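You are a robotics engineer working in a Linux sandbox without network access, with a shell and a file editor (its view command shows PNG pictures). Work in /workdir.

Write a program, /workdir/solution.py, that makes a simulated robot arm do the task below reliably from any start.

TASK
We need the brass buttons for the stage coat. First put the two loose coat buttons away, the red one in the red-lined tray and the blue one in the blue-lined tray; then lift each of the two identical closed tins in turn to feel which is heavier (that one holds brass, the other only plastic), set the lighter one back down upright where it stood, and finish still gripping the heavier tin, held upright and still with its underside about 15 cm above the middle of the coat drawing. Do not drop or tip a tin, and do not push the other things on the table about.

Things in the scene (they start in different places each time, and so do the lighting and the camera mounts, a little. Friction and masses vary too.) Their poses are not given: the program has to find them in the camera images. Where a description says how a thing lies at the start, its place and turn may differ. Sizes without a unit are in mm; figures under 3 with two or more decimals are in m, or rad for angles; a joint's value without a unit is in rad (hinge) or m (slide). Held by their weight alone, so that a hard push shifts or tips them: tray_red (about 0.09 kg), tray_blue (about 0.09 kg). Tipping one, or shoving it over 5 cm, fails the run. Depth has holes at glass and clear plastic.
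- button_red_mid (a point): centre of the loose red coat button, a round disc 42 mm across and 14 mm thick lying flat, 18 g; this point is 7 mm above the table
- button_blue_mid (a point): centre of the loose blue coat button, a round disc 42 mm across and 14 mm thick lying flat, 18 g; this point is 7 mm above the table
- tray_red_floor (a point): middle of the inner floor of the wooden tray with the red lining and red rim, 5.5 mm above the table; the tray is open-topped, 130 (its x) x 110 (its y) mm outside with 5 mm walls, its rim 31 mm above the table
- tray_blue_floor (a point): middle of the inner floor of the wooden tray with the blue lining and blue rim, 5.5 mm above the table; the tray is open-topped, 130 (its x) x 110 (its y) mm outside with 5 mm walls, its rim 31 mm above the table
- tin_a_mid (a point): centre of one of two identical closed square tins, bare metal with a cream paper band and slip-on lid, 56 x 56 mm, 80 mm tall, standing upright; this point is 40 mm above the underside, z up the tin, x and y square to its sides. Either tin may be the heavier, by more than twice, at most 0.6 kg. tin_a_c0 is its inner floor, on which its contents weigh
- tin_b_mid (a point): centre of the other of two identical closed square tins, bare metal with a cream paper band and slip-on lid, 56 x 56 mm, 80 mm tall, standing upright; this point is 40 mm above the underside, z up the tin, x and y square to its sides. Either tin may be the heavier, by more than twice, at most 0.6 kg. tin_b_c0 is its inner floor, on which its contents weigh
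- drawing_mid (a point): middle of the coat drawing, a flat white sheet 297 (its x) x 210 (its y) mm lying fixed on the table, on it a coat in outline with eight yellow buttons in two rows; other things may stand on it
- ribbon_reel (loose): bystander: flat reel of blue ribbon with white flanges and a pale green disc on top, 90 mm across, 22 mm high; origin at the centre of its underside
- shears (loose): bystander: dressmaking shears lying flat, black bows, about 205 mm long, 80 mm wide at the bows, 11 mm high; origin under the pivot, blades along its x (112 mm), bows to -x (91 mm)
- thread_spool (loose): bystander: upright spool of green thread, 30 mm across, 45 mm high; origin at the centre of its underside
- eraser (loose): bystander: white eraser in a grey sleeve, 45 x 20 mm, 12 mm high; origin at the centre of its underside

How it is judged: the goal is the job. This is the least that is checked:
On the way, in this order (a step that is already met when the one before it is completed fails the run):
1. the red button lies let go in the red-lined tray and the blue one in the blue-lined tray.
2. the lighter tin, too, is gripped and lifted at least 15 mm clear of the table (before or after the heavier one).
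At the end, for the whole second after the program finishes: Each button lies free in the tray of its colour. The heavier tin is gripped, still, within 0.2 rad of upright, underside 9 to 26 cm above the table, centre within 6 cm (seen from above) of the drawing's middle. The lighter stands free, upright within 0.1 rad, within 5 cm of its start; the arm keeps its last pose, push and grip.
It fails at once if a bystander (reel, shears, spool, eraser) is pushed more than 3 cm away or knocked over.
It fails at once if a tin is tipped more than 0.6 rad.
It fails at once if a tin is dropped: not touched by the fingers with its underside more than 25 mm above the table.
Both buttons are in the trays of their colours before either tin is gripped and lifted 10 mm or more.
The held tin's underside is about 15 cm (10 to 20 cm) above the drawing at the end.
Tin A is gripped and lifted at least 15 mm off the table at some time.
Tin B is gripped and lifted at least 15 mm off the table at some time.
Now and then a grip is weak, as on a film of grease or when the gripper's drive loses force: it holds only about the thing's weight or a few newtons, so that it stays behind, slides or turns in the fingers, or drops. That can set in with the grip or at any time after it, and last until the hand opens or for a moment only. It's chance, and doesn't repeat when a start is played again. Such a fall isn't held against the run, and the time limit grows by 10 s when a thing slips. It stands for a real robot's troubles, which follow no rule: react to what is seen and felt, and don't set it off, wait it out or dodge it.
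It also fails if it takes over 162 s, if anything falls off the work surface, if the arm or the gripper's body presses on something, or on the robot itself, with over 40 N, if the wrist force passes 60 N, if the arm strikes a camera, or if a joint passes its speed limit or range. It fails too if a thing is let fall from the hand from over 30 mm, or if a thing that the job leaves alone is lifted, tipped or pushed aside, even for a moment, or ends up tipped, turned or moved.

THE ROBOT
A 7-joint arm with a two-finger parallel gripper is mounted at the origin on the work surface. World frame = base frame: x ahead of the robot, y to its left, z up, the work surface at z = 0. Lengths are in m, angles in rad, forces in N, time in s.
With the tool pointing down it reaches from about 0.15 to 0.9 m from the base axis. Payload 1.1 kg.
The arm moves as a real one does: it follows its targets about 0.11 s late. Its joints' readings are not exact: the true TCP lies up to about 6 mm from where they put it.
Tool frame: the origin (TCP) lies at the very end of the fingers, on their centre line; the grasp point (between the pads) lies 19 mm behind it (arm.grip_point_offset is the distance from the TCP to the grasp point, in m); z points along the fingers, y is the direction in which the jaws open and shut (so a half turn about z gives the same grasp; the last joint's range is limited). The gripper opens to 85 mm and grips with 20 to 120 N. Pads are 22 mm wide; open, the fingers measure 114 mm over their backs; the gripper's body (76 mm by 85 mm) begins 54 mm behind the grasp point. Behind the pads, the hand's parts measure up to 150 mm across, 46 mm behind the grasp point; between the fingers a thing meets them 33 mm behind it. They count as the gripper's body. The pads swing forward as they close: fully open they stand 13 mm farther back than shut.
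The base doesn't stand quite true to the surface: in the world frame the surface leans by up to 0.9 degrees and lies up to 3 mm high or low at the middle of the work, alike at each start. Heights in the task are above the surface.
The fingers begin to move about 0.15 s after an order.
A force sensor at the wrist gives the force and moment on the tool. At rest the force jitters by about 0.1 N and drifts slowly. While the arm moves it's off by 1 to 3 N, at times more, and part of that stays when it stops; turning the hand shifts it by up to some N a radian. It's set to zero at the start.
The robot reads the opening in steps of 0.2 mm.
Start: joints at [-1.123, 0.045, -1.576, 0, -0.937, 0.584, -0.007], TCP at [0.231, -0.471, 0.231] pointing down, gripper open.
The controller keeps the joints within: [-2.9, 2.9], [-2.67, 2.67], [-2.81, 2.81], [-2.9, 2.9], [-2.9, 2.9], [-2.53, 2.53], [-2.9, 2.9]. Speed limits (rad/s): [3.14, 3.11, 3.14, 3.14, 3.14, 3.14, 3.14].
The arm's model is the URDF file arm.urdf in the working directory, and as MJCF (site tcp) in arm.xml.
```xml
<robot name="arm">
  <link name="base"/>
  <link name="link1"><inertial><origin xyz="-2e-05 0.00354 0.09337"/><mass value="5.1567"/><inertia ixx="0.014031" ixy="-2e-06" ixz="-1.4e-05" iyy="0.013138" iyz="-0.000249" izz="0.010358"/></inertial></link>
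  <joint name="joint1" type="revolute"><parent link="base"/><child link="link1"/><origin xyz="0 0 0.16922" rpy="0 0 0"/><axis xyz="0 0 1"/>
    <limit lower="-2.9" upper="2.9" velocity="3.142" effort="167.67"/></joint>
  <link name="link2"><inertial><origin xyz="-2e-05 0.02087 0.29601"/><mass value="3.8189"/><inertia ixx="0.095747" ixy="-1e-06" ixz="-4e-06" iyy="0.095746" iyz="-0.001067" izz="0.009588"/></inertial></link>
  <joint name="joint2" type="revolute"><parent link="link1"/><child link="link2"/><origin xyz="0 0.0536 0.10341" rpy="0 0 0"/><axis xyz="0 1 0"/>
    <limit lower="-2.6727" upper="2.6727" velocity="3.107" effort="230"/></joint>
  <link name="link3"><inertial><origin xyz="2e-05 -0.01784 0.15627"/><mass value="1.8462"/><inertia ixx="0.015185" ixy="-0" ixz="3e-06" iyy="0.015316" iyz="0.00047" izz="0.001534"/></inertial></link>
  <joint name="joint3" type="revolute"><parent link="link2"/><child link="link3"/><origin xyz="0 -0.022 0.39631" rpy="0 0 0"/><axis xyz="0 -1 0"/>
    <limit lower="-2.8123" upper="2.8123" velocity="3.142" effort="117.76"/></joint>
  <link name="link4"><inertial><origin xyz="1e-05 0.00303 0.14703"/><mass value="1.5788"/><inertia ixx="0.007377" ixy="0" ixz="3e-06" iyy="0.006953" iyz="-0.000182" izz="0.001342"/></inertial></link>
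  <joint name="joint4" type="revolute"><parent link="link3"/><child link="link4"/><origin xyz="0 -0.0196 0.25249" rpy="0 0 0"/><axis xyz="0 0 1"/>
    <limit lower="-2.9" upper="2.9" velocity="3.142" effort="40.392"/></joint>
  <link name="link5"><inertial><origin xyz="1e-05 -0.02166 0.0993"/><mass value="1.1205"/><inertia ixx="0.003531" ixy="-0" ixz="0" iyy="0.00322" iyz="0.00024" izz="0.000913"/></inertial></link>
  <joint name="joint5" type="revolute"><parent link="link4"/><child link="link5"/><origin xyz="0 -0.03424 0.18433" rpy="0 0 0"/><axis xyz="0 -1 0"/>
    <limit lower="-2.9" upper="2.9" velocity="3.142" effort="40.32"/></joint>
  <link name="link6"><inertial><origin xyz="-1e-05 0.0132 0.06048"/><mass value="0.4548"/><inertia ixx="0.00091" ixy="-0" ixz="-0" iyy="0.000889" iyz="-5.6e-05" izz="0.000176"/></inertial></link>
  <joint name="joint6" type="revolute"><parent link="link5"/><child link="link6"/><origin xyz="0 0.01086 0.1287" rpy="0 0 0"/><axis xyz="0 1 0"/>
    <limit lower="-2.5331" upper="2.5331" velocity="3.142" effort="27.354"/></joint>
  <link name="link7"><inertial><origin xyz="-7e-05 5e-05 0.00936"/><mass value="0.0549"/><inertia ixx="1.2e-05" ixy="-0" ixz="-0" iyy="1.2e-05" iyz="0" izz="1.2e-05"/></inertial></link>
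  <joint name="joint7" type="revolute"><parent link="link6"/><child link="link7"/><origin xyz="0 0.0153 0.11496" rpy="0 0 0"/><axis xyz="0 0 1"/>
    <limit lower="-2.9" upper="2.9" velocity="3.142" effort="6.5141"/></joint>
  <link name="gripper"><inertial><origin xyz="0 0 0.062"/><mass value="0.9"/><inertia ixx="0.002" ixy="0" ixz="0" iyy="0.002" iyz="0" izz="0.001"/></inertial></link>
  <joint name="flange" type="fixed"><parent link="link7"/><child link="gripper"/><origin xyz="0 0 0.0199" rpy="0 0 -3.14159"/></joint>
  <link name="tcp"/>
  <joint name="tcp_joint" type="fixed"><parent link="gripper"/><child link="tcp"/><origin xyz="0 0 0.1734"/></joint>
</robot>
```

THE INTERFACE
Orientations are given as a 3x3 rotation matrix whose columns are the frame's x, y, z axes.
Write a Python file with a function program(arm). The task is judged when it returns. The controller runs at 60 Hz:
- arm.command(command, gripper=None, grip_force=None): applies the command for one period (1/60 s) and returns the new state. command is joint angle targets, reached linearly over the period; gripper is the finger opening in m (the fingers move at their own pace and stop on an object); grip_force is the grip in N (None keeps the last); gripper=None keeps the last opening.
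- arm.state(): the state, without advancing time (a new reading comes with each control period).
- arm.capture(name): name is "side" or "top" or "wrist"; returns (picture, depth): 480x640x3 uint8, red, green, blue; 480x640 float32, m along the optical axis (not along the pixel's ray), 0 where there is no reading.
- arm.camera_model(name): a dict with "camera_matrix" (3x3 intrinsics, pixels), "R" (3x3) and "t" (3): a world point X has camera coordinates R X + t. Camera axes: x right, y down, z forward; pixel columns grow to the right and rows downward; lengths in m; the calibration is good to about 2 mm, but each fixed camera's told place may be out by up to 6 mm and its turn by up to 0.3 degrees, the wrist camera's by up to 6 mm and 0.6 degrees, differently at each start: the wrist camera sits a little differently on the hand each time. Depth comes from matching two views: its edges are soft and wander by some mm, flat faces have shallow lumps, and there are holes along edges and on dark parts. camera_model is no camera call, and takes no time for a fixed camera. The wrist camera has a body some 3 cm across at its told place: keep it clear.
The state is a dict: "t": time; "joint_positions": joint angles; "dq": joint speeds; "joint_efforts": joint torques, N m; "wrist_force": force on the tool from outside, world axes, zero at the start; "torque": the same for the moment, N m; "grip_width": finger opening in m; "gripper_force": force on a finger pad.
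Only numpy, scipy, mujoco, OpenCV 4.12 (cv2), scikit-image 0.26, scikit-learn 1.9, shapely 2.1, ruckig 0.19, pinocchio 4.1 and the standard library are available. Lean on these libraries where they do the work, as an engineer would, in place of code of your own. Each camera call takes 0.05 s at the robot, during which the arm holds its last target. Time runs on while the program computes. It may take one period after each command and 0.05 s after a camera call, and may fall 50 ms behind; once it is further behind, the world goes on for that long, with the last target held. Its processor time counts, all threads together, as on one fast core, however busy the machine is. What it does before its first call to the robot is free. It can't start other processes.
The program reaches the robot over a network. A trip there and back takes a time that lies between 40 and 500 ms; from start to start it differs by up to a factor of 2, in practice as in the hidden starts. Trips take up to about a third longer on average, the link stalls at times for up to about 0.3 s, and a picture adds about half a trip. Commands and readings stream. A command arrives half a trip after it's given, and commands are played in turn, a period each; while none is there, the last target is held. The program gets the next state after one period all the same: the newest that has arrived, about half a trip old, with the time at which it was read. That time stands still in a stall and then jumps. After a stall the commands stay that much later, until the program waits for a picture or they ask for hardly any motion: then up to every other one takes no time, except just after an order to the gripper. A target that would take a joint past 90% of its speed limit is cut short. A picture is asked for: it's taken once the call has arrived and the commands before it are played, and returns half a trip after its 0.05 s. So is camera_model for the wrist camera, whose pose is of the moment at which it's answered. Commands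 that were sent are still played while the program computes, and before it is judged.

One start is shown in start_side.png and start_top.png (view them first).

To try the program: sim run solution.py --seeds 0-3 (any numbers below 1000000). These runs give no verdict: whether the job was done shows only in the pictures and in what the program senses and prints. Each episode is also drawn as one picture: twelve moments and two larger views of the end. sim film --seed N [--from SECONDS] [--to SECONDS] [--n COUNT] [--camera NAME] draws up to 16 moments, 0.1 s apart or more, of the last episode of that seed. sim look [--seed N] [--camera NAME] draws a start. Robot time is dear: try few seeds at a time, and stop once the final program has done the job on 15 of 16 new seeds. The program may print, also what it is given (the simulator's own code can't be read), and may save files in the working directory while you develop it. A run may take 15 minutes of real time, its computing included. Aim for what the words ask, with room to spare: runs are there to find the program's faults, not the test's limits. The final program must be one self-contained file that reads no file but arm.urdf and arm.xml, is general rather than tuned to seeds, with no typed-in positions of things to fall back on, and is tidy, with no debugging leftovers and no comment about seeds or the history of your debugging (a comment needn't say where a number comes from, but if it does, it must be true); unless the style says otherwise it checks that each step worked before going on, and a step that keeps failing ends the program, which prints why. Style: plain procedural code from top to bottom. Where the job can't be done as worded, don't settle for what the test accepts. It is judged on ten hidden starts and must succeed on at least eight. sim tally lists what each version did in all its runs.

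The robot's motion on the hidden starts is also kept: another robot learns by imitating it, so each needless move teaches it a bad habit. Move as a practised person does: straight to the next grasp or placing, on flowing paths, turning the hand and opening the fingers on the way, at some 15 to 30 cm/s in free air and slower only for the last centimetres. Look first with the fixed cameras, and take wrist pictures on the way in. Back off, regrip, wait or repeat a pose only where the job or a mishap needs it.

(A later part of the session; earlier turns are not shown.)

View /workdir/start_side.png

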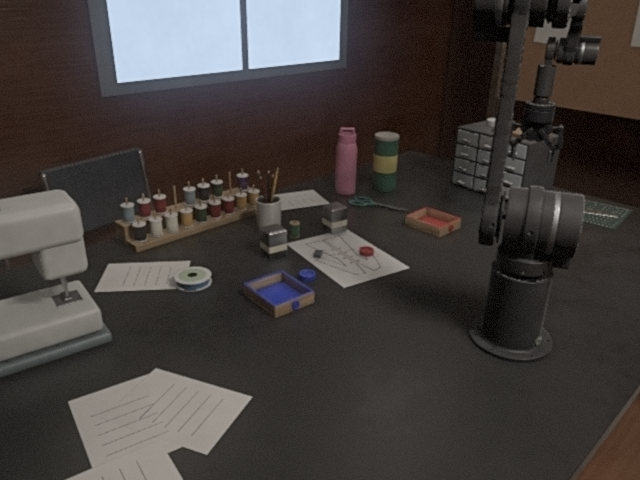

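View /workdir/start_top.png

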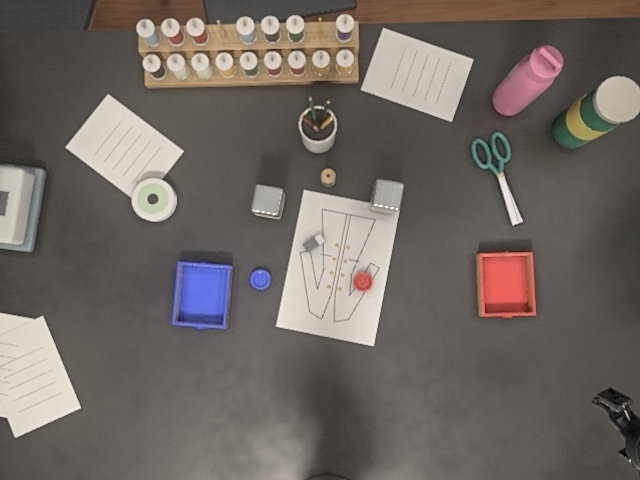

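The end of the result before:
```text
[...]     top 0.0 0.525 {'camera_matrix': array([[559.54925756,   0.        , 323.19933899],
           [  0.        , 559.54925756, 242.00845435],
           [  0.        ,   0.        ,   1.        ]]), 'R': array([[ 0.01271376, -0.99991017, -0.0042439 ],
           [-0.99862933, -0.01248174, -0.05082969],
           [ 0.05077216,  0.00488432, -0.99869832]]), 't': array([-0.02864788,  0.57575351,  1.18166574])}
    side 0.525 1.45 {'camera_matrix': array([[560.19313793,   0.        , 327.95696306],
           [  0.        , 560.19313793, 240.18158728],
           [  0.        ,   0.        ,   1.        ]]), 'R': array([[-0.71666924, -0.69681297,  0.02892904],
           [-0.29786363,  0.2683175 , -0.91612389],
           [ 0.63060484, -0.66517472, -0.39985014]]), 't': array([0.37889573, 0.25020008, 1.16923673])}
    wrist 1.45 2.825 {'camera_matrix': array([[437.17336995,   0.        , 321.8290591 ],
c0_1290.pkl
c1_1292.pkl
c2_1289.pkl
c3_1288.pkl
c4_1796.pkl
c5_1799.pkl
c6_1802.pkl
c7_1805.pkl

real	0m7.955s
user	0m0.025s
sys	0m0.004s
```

```bash
cd /workdir; cat > common.py <<'E'
import numpy as np, pickle, glob, cv2, mujoco
def cloud(dep,cam):
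    K,R,t=cam['camera_matrix'],cam['R'],cam['t']
    v,u=np.mgrid[:480,:640]
    P=np.stack([(u-K[0,2])/K[0,0]*dep,(v-K[1,2])/K[1,1]*dep,dep],-1)
    return (P-t)@R
m=mujoco.MjModel.from_xml_path('arm.xml'); md=mujoco.MjData(m)
def fk(q):
    md.qpos[:]=q; mujoco.mj_kinematics(m,md); return md.site_xpos[0].copy(), md.site_xmat[0].reshape(3,3).copy()
E
cat > v.py <<'E'
from common import *
np.set_printoptions(precision=4,suppress=True)
F=sorted(glob.glob('data/c*.pkl'))
out=[]
for f in F:
    d=pickle.load(open(f,'rb'))
    for n in ('top','side','wrist'):
        im,dep,cam=d[n]; P=cloud(dep,cam)
        ok=(dep>0)&(abs(P[...,2])<.02)&(P[...,0]>.15)&(P[...,0]<.8)&(abs(P[...,1])<.6)
        X=P[ok]; A=np.c_[X[:,:2]-[.5,0],np.ones(len(X))]; w=np.ones(len(X),bool)
        for i in range(5):
            c=np.linalg.lstsq(A[w],X[w,2],rcond=None)[0]; r=X[:,2]-A@c; w=abs(r)<2.5*r[w].std()
        print(f,n,c,r[w].std(),-cam['R'].T@cam['t'])
        if f in F[:2]:
            h=P[...,2]-(c[0]*(P[...,0]-.5)+c[1]*P[...,1]+c[2])
            col=cv2.applyColorMap(np.clip((h+.01)/.1*255,0,255).astype('u1'),cv2.COLORMAP_TURBO); col[dep==0]=0
            out.append(np.hstack([im[...,::-1],col]))
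cv2.imwrite('m.png',np.vstack(out[:4]))
p,R=fk(d['q']); c=d['wrist'][2]
print(p,R); print(R.T@(-c['R'].T@c['t']-p)); print(R.T@c['R'].T)
E
python v.py
```

View /workdir/m.png

```text
data/c0_1290.pkl top [-0.0107  0.0066  0.0082] 0.0031329688204096875 [0.4898 0.0038 1.2217]
data/c0_1290.pkl side [-0.0079  0.0092  0.001 ] 0.003315663678339874 [-0.3952  0.9922  0.7089]
data/c0_1290.pkl wrist [-0.0261  0.0125 -0.0013] 0.0007929988714962884 [ 0.2813 -0.5345  0.3749]
data/c1_1292.pkl top [-0.0118  0.0026  0.0136] 0.0027355619181583693 [ 0.5029 -0.013   1.2223]
data/c1_1292.pkl side [-0.0113  0.0016  0.0063] 0.0033104453392635604 [-0.412   0.998   0.6737]
data/c1_1292.pkl wrist [-0.0188  0.019   0.0061] 0.0007939859288303813 [ 0.2814 -0.5345  0.3748]
data/c2_1289.pkl top [-0.0148  0.0116  0.0035] 0.003071447049011018 [ 0.4783 -0.0131  1.2164]
data/c2_1289.pkl side [-0.015   0.0048  0.0004] 0.003038389661964261 [-0.3918  0.9884  0.687 ]
data/c2_1289.pkl wrist [-0.021   0.0181  0.0049] 0.0007929243694755141 [ 0.2814 -0.5345  0.3748]
data/c3_1288.pkl top [-0.0139  0.0081  0.0015] 0.0030267990728096317 [ 0.4955 -0.0236  1.195 ]
data/c3_1288.pkl side [-0.0171  0.0083 -0.0068] 0.0030051518907074767 [-0.3916  0.9742  0.6725]
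data/c3_1288.pkl wrist [-0.0152  0.0202  0.0098] 0.0007855225656775669 [ 0.2814 -0.5345  0.3748]
data/c4_1796.pkl top [-0.0147  0.0066  0.0041] 0.0030888524740148578 [ 0.4794 -0.0262  1.2197]
data/c4_1796.pkl side [-0.0134  0.009  -0.0046] 0.003287888846356042 [-0.376   0.9612  0.7012]
data/c4_1796.pkl wrist [-0.0212  0.0183 -0.0037] 0.0007994474018381947 [ 0.2814 -0.5345  0.3748]
data/c5_1799.pkl top [-0.014   0.0076  0.005 ] 0.0030609491823345514 [ 0.4881 -0.0012  1.2074]
data/c5_1799.pkl side [-0.0115  0.0096 -0.0019] 0.0033270026826058624 [-0.4087  0.985   0.6927]
data/c5_1799.pkl wrist [-0.0226  0.014  -0.0033] 0.0008003609919378571 [ 0.2813 -0.5345  0.3748]
data/c6_1802.pkl top [-0.012   0.0025  0.0012] 0.003144132338430958 [ 0.5153 -0.0272  1.2093]
data/c6_1802.pkl side [-0.0092  0.0057  0.0073] 0.0032279000975221463 [-0.3913  0.9746  0.6858]
data/c6_1802.pkl wrist [-0.0203  0.0188  0.0089] 0.000778664915539663 [ 0.2814 -0.5345  0.3748]
data/c7_1805.pkl top [-0.0105  0.0058 -0.0039] 0.0030829141098626302 [ 0.4749 -0.0224  1.2004]
data/c7_1805.pkl side [-0.0116  0.0045  0.001 ] 0.0031261802392933188 [-0.4097  0.9698  0.6932]
data/c7_1805.pkl wrist [-0.0261  0.0195  0.0054] 0.0007862261800552748 [ 0.2813 -0.5345  0.3748]
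[ 0.2309 -0.471   0.2306] [[ 0.4402 -0.8979 -0.0006]
 [-0.8979 -0.4402  0.0013]
 [-0.0015 -0.0001 -1.    ]]
[ 0.079  -0.0173 -0.1444]
[[ 0.0008 -0.9513 -0.3084]
 [ 1.      0.0004  0.0012]
 [-0.001  -0.3084  0.9513]]
```

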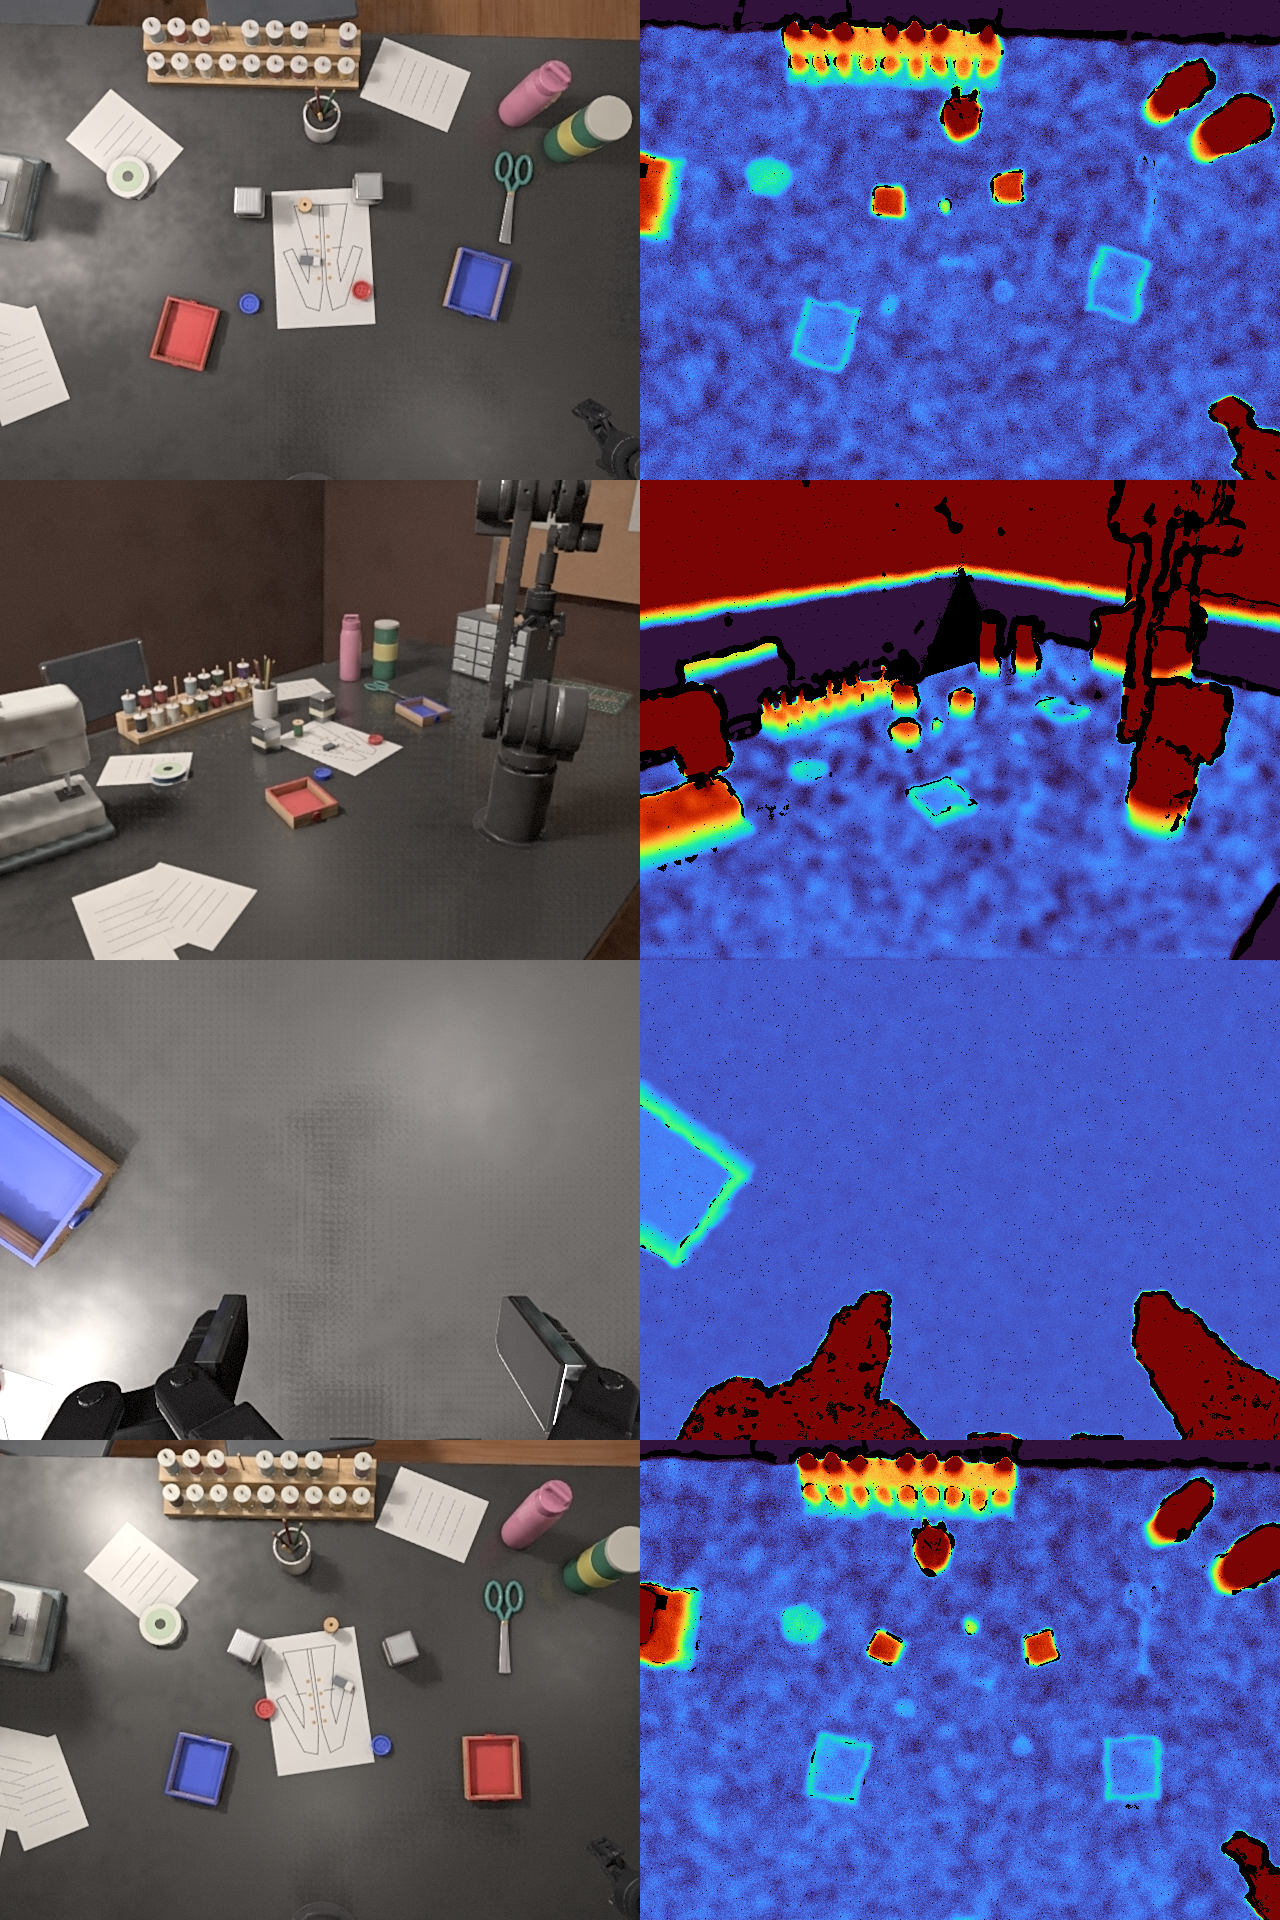

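```bash
cd /workdir; cat > v.py <<'E'
from common import *
np.set_printoptions(precision=1,suppress=True,linewidth=200)
F=sorted(glob.glob('data/c*.pkl'))
out=[]
for f in F:
    d=pickle.load(open(f,'rb'))
    im,dep,cam=d['wrist']; p,R=fk(d['q']); P=(cloud(dep,cam)-p)@R
    col=cv2.applyColorMap(np.clip((P[...,2]+.06)/.06*255,0,255).astype('u1'),cv2.COLORMAP_TURBO); col[dep==0]=0
    g=(255*(im[...,::-1]/255.)**.6).astype('u1')
    row=np.hstack([g[300:420,160:270],g[300:420,460:570],col[300:420,160:270],col[300:420,460:570]])
    out.append(cv2.resize(row,None,fx=2,fy=2,interpolation=cv2.INTER_NEAREST))
cv2.imwrite('m.png',np.hstack([np.vstack(out[:4]),np.vstack(out[4:])]))
E
python v.py
```

View /workdir/m.png

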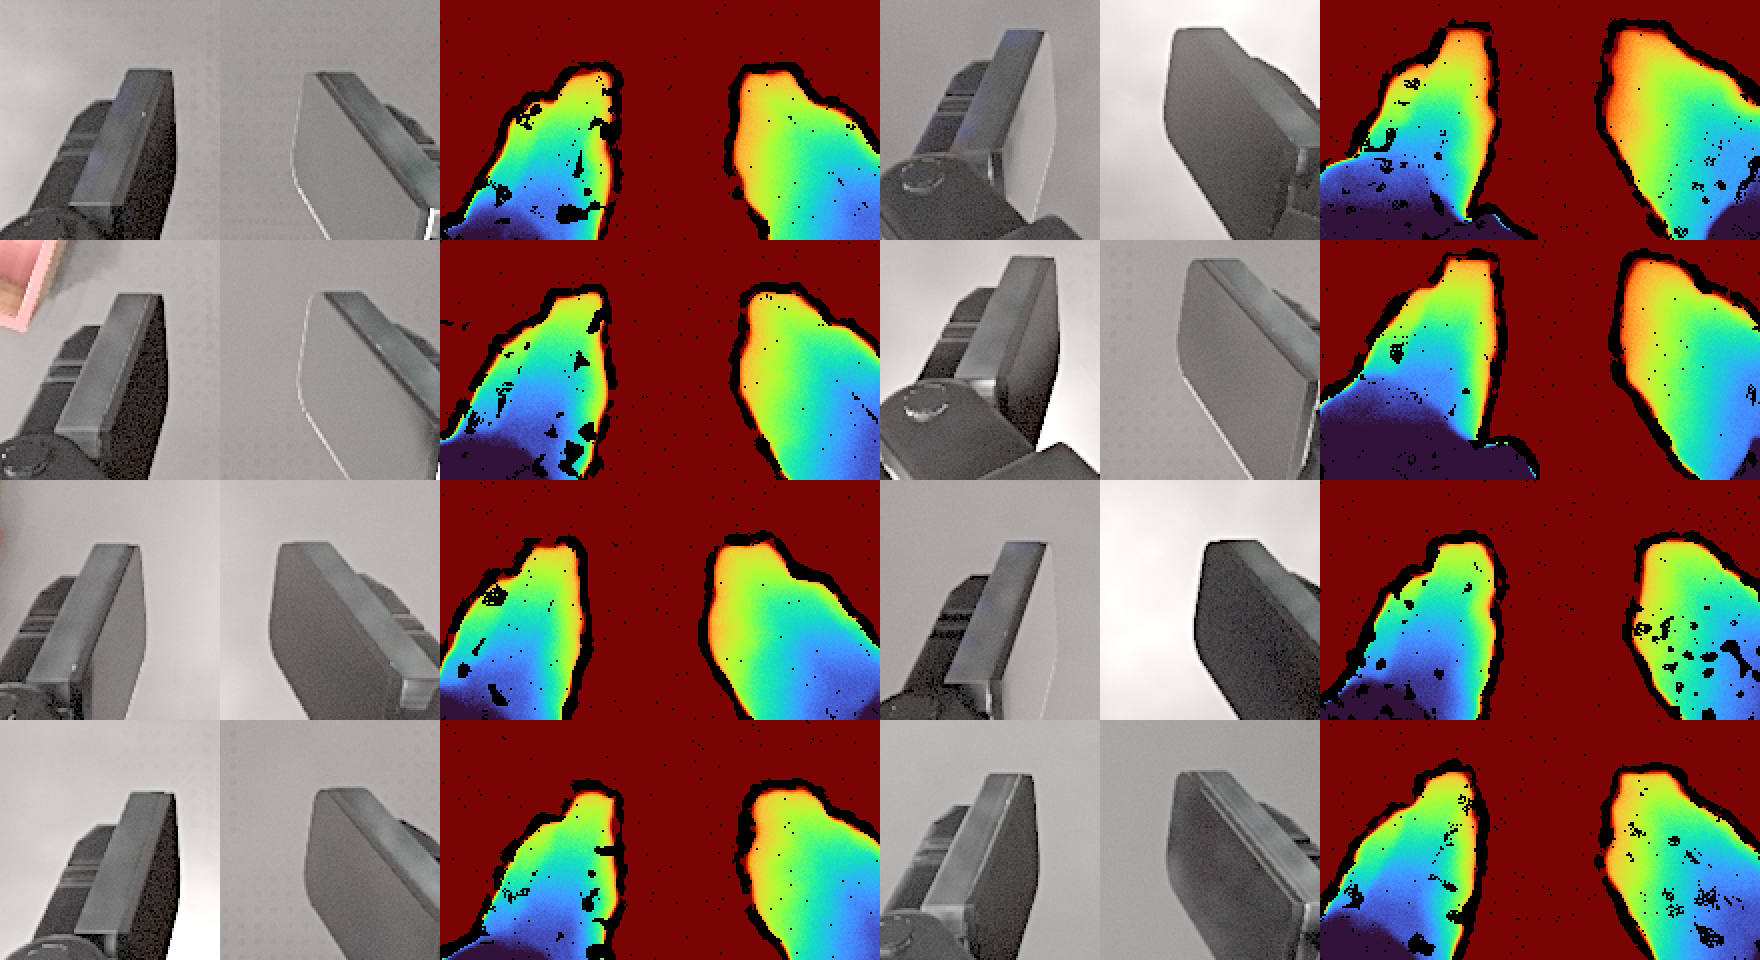

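```bash
cd /workdir; cat > v.py <<'E'
from common import *
from scipy import ndimage as ni
np.set_printoptions(precision=1,suppress=True,linewidth=200)
F=sorted(glob.glob('data/c*.pkl'))
for f in F:
    d=pickle.load(open(f,'rb'))
    im,dep,cam=d['wrist']; p,R=fk(d['q']); P=(cloud(dep,cam)-p)@R
    res=[]
    g=im.astype('f4').mean(-1)
    cs=[]
    for s in (-1,1):
        mk=(dep>0)&(P[...,2]<0.0)&(P[...,2]>-.05)&(s*P[...,1]>.025)&(s*P[...,1]<.065)
        rows=np.nonzero(mk.sum(1)>=12)[0]; r0=rows[0]
        cols=np.nonzero(mk[r0+3])[0]; c=int(np.median(cols))
        prof=g[r0-8:r0+9,c-4:c+5].mean(1); k=np.argmax(abs(np.diff(prof))); re=r0-8+k+.5
        b=mk.copy(); b[:int(re)+5]=0; b[int(re)+14:]=0
        res.append(np.median(P[b],0)*1000); cs.append((r0,re,c))
    res=np.array(res)
    # table along tool axis
    T=(dep>0)&(abs(P[...,2]-.23)<.02)&(np.hypot(P[...,0],P[...,1])<.04)
    print(res.mean(0),res[1]-res[0],cs,round(np.median(P[T][:,2])*1000,1),round(np.median(P[T][:,2])*1000-res.mean(0)[2],1))
    for s in (-1,1):
        mk=(dep>0)&(P[...,2]<-.02)&(P[...,2]>-.04)&(s*P[...,1]>.025)&(s*P[...,1]<.065)
        print('     ',np.percentile(P[mk][:,0],[10,50,75,90,97])*1000,np.percentile(s*P[mk][:,1],[3,10,30,50,90])*1000)
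E
python v.py
```

```text
[  5.9  -0.6 -22.6] [-0.6 89.5  0.9] [(np.int64(337), np.float64(334.5), 234), (np.int64(336), np.float64(335.5), 514)] 230.8 253.3
      [-8.1  3.6  6.3  6.8  7.1] [42.4 42.7 43.3 45.3 53.8]
      [-11.9   0.1   5.3   6.2   6.6] [42.2 42.5 42.9 43.2 50.1]
[ 11.1  -1.2 -25.9] [-0.7 89.4  1.9] [(np.int64(328), np.float64(326.5), 229), (np.int64(327), np.float64(325.5), 518)] 228.4 254.2
      [-3.6  8.  11.3 11.7 12.1] [42.5 42.8 43.5 45.5 54.6]
      [-6.7  4.5 10.2 11.4 11.7] [41.8 42.  42.5 42.8 48.6]
[  8.3  -5.2 -24.1] [ 0.2 89.9  0.7] [(np.int64(333), np.float64(331.5), 216), (np.int64(333), np.float64(330.5), 504)] 228.6 252.6
      [-6.7  4.9  8.2  8.7  9. ] [47.3 47.5 47.8 49.  58.4]
      [-8.7  3.5  8.   8.9  9.4] [37.  37.3 37.6 38.  46.2]
[  7.8   0.9 -25.1] [-0.3 89.2  1.8] [(np.int64(337), np.float64(335.5), 237), (np.int64(335), np.float64(333.5), 523)] 226.3 251.4
      [-4.7  4.7  7.8  8.3  8.6] [41.1 41.5 42.  44.1 52.6]
      [-9.5  2.3  7.2  8.3  8.7] [43.  43.4 43.8 44.2 50.9]
[ 11.1  -0.9 -18.3] [-0.1 90.2  1.2] [(np.int64(315), np.float64(314.5), 232), (np.int64(315), np.float64(313.5), 511)] 237.2 255.5
      [-2.   7.6 10.9 11.4 11.8] [43.  43.2 43.7 45.3 54.6]
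      [-5.7  6.4 11.  12.  12.4] [41.7 42.  42.3 42.7 50.3]
[ 14.2   0.1 -20.3] [-1.1 90.   1.8] [(np.int64(310), np.float64(307.5), 233), (np.int64(311), np.float64(308.5), 518)] 234.5 254.7
      [ 0.5 11.5 14.6 15.1 15.4] [41.8 42.  42.5 44.  53.5]
      [-3.4  8.2 13.2 14.3 14.6] [42.9 43.1 43.5 43.8 49.6]
[ 10.8   0.4 -27.7] [ 0.2 89.7  0.6] [(np.int64(332), np.float64(330.5), 231), (np.int64(331), np.float64(329.5), 528)] 225.1 252.8
      [-4.1  7.6 10.6 11.1 11.4] [41.2 41.4 42.  43.3 52.4]
      [-6.8  5.  10.4 11.4 11.8] [43.  43.3 43.7 44.  49.9]
[ 10.8  -2.5 -24.9] [-0.  89.7  1.5] [(np.int64(327), np.float64(326.5), 224), (np.int64(326), np.float64(324.5), 513)] 227.4 252.2
      [-4.6  6.8 10.5 11.  11.4] [44.6 44.8 45.4 46.9 56.2]
      [-6.8  5.1 10.4 11.4 11.7] [39.6 39.9 40.3 40.6 47.9]
```

```bash
cd /workdir; cat > touch.py <<'E'
from common import *
import os
from scipy.spatial.transform import Rotation as Ro
np.set_printoptions(precision=4,suppress=True,linewidth=200)
J=np.zeros((6,7)); free=[0,1,2,3,4,6]
def ik(q,p,yaw):
    c,s=np.cos(yaw),np.sin(yaw); R=np.array([[c,s,0],[s,-c,0],[0,0,-1]]); q=q.copy()
    for i in range(4):
        p0,R0=fk(q); mujoco.mj_comPos(m,md); mujoco.mj_jacSite(m,md,J[:3],J[3:],0)
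        q[free]+=np.linalg.solve(J[:,free],np.r_[p-p0,Ro.from_matrix(R@R0.T).as_rotvec()])
    return q
def program(arm):
    S=arm.state(); q=S['joint_positions'].copy(); p,R=fk(q); x=np.r_[p,np.arctan2(R[1,0],R[0,0])]
    log=[]; caps=[]
    def cmd(y,g=None):
        nonlocal q,x
        x=np.array(y); q=ik(q,x[:3],x[3]); s=arm.command(q,g); log.append((x,s)); return s
    def go(y,T,g=None):
        a=x.copy(); n=int(T*60)
        for i in range(1,n+1):
            u=i/n; s=cmd(a+(np.array(y)-a)*u**3*(10-15*u+6*u*u),g)
        return s
    def cap():
        im,dep=arm.capture('wrist'); s=arm.state(); c=arm.camera_model('wrist'); caps.append((im,dep,c,s['joint_positions'],s['grip_width']))
        p,R=fk(arm.state()['joint_positions']); print('he',R.T@(-c['R'].T@c['t']-p),(R.T@c['R'].T).ravel())
    cap()
    go([.26,-.1,.09,0],2); go(x,.3); cap()
    for g,z0 in ((.085,.008),(.042,.014),(0,.016)):
        go([.26,-.1,z0,0],1,g); s=go(x,1); f0=s['wrist_force'][2]
        for i in range(600):
            s=cmd(x-[0,0,.005/60,0])
            if s['wrist_force'][2]-f0>3: break
        print('touch',g,s['grip_width'],fk(s['joint_positions'])[0],x)
        go(x+[0,0,.015,0],.5)
    pickle.dump((log,caps),open(f'data/t_{os.getpid()}.pkl','wb'))
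E
sim run touch.py --seeds 0-2; ls data
```

```text
seed 0: stopped at 0.00 s: the program stopped with an error, or used up its computing time (0.0 s)
  peaks (forces smoothed over 0.04 s; joint_speed as a share of its limit): {'wrist_N': 0.0, 'joint_speed': 0.0}
  printed:
    Traceback (most recent call last):
      File "/workdir/touch.py", line 1, in <module>
        from common import *
    ModuleNotFoundError: No module named 'common'
seed 1: stopped at 0.00 s: the program stopped with an error, or used up its computing time (0.0 s)
  peaks (forces smoothed over 0.04 s; joint_speed as a share of its limit): {'wrist_N': 0.0, 'joint_speed': 0.0}
  printed:
    Traceback (most recent call last):
      File "/workdir/touch.py", line 1, in <module>
        from common import *
    ModuleNotFoundError: No module named 'common'
seed 2: stopped at 0.00 s: the program stopped with an error, or used up its computing time (0.0 s)
  peaks (forces smoothed over 0.04 s; joint_speed as a share of its limit): {'wrist_N': 0.0, 'joint_speed': 0.0}
  printed:
    Traceback (most recent call last):
      File "/workdir/touch.py", line 1, in <module>
        from common import *
    ModuleNotFoundError: No module named 'common'
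3 run
c0_1290.pkl
c1_1292.pkl
c2_1289.pkl
c3_1288.pkl
c4_1796.pkl
c5_1799.pkl
c6_1802.pkl
c7_1805.pkl
```

```bash
cd /workdir; (cat common.py; tail -n +2 touch.py) > touch_run.py; sim run touch_run.py --seeds 0-2; ls data
```

```text
seed 0: stopped at 12.32 s: the force at the wrist passed 60 N (12.32 s)
  peaks (forces smoothed over 0.04 s; joint_speed as a share of its limit): {'wrist_N': 60.08, 'joint_speed': 0.25}
  printed:
    he [ 0.0788 -0.0173 -0.1439] [ 0.0007 -0.951  -0.3092  1.      0.0004  0.0012 -0.001  -0.3092  0.951 ]
    he [ 0.0788 -0.0173 -0.1439] [ 0.0007 -0.951  -0.3092  1.      0.0004  0.0012 -0.001  -0.3092  0.951 ]
    touch 0.085 0.085008 [ 0.26   -0.1    -0.0101] [ 0.26   -0.1    -0.0142  0.    ]
seed 1: ran (25.62 s)
  peaks (forces smoothed over 0.04 s; joint_speed as a share of its limit): {'wrist_N': 58.26, 'joint_speed': 0.25}
  printed:
    he [ 0.0788 -0.0173 -0.1439] [ 0.0008 -0.951  -0.3091  1.      0.0004  0.0012 -0.001  -0.3092  0.951 ]
    he [ 0.0788 -0.0173 -0.1439] [ 0.0007 -0.951  -0.3092  1.      0.0004  0.0012 -0.001  -0.3092  0.951 ]
    touch 0.085 0.085008 [ 0.26   -0.1    -0.0101] [ 0.26   -0.1    -0.0139  0.    ]
    touch 0.042 0.041999999999999996 [ 0.26   -0.1001  0.001 ] [ 0.26   -0.1    -0.0028  0.    ]
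    touch 0 0.0 [ 0.26   -0.1     0.0027] [ 0.26   -0.1    -0.0013  0.    ]
seed 2: ran (24.42 s)
  peaks (forces smoothed over 0.04 s; joint_speed as a share of its limit): {'wrist_N': 48.62, 'joint_speed': 0.25}
  printed:
    he [ 0.0788 -0.0173 -0.1439] [ 0.0008 -0.951  -0.3092  1.      0.0004  0.0012 -0.001  -0.3092  0.951 ]
    he [ 0.0788 -0.0173 -0.1439] [ 0.0008 -0.951  -0.3092  1.      0.0004  0.0012 -0.001  -0.3092  0.951 ]
    touch 0.085 0.085008 [ 0.26 -0.1  -0.01] [ 0.26   -0.1    -0.0131  0.    ]
    touch 0.042 0.041999999999999996 [ 0.26   -0.1001  0.001 ] [ 0.26   -0.1    -0.0017  0.    ]
    touch 0 0.0 [ 0.26   -0.1     0.0027] [ 0.26   -0.1    -0.0008  0.    ]
seed 0 drawn, picture: /workdir/pics/film_14_0.png
seed 1 drawn, picture: /workdir/pics/film_14_1.png
seed 2 drawn, picture: /workdir/pics/film_14_2.png
3 run
c0_1290.pkl
c1_1292.pkl
c2_1289.pkl
c3_1288.pkl
c4_1796.pkl
c5_1799.pkl
c6_1802.pkl
c7_1805.pkl
t_2431.pkl
t_2432.pkl
```

```bash
cd /workdir; cat > v.py <<'E'
from common import *
np.set_printoptions(precision=2,suppress=True,linewidth=200)
for f in sorted(glob.glob('data/t_*.pkl')):
    log,caps=pickle.load(open(f,'rb'))
    for im,dep,cam,q,w in caps:
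        p,R=fk(q); P=(cloud(dep,cam)-p)@R
        res=[]
        for s in (-1,1):
            mk=(dep>0)&(P[...,2]<0.0)&(P[...,2]>-.05)&(s*P[...,1]>.025)&(s*P[...,1]<.065)
            r0=np.nonzero(mk.sum(1)>=12)[0][0]
            b=mk.copy(); b[:r0+4]=0; b[r0+13:]=0
            res.append(np.median(P[b],0)*1000)
        res=np.mean(res,0)
        T=(dep>0)&(P[...,2]>.05)&(np.hypot(P[...,0],P[...,1])<.02)
        tz=np.median(P[T][:,2])*1000
        print(res,tz,p[2]*1000,'table - marker',p[2]*1000-(tz-res[2]))
    Z=np.array([[s['t'],x[2]*1e3,fk(s['joint_positions'])[0][2]*1e3,*s['wrist_force'],s['grip_width']*1e3,s['gripper_force'],s['joint_efforts'][1],s['joint_efforts'][2]] for x,s in log])
    if '31' in f: print(Z[::8])
E
python v.py
```

```text
[  8.05  -5.34 -24.31] 229.07343840031285 230.99671859665344 table - marker -22.388355361354314
[  8.05  -5.33 -24.02] 85.4114687036853 90.00963111268744 table - marker -19.42077652825587
[[  1.19 230.6  231.   ...   0.   -22.56  27.12]
 [  1.32 230.07 230.99 ...   0.   -22.56  27.12]
 [  1.47 227.4  230.99 ...   0.   -22.55  27.13]
 ...
 [ 23.33   1.81   2.55 ...   8.07   9.86  10.53]
 [ 23.39   8.91   2.53 ...  10.02  10.68   9.81]
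 [ 23.52  13.38   2.48 ...  14.51  12.63   8.18]]
[  5.78  -0.26 -22.99] 230.8361723873318 230.99103272385136 table - marker -22.83310507273535
[  5.5   -0.91 -22.3 ] 87.3828859425192 90.08026047097911 table - marker -19.600047404393905
```

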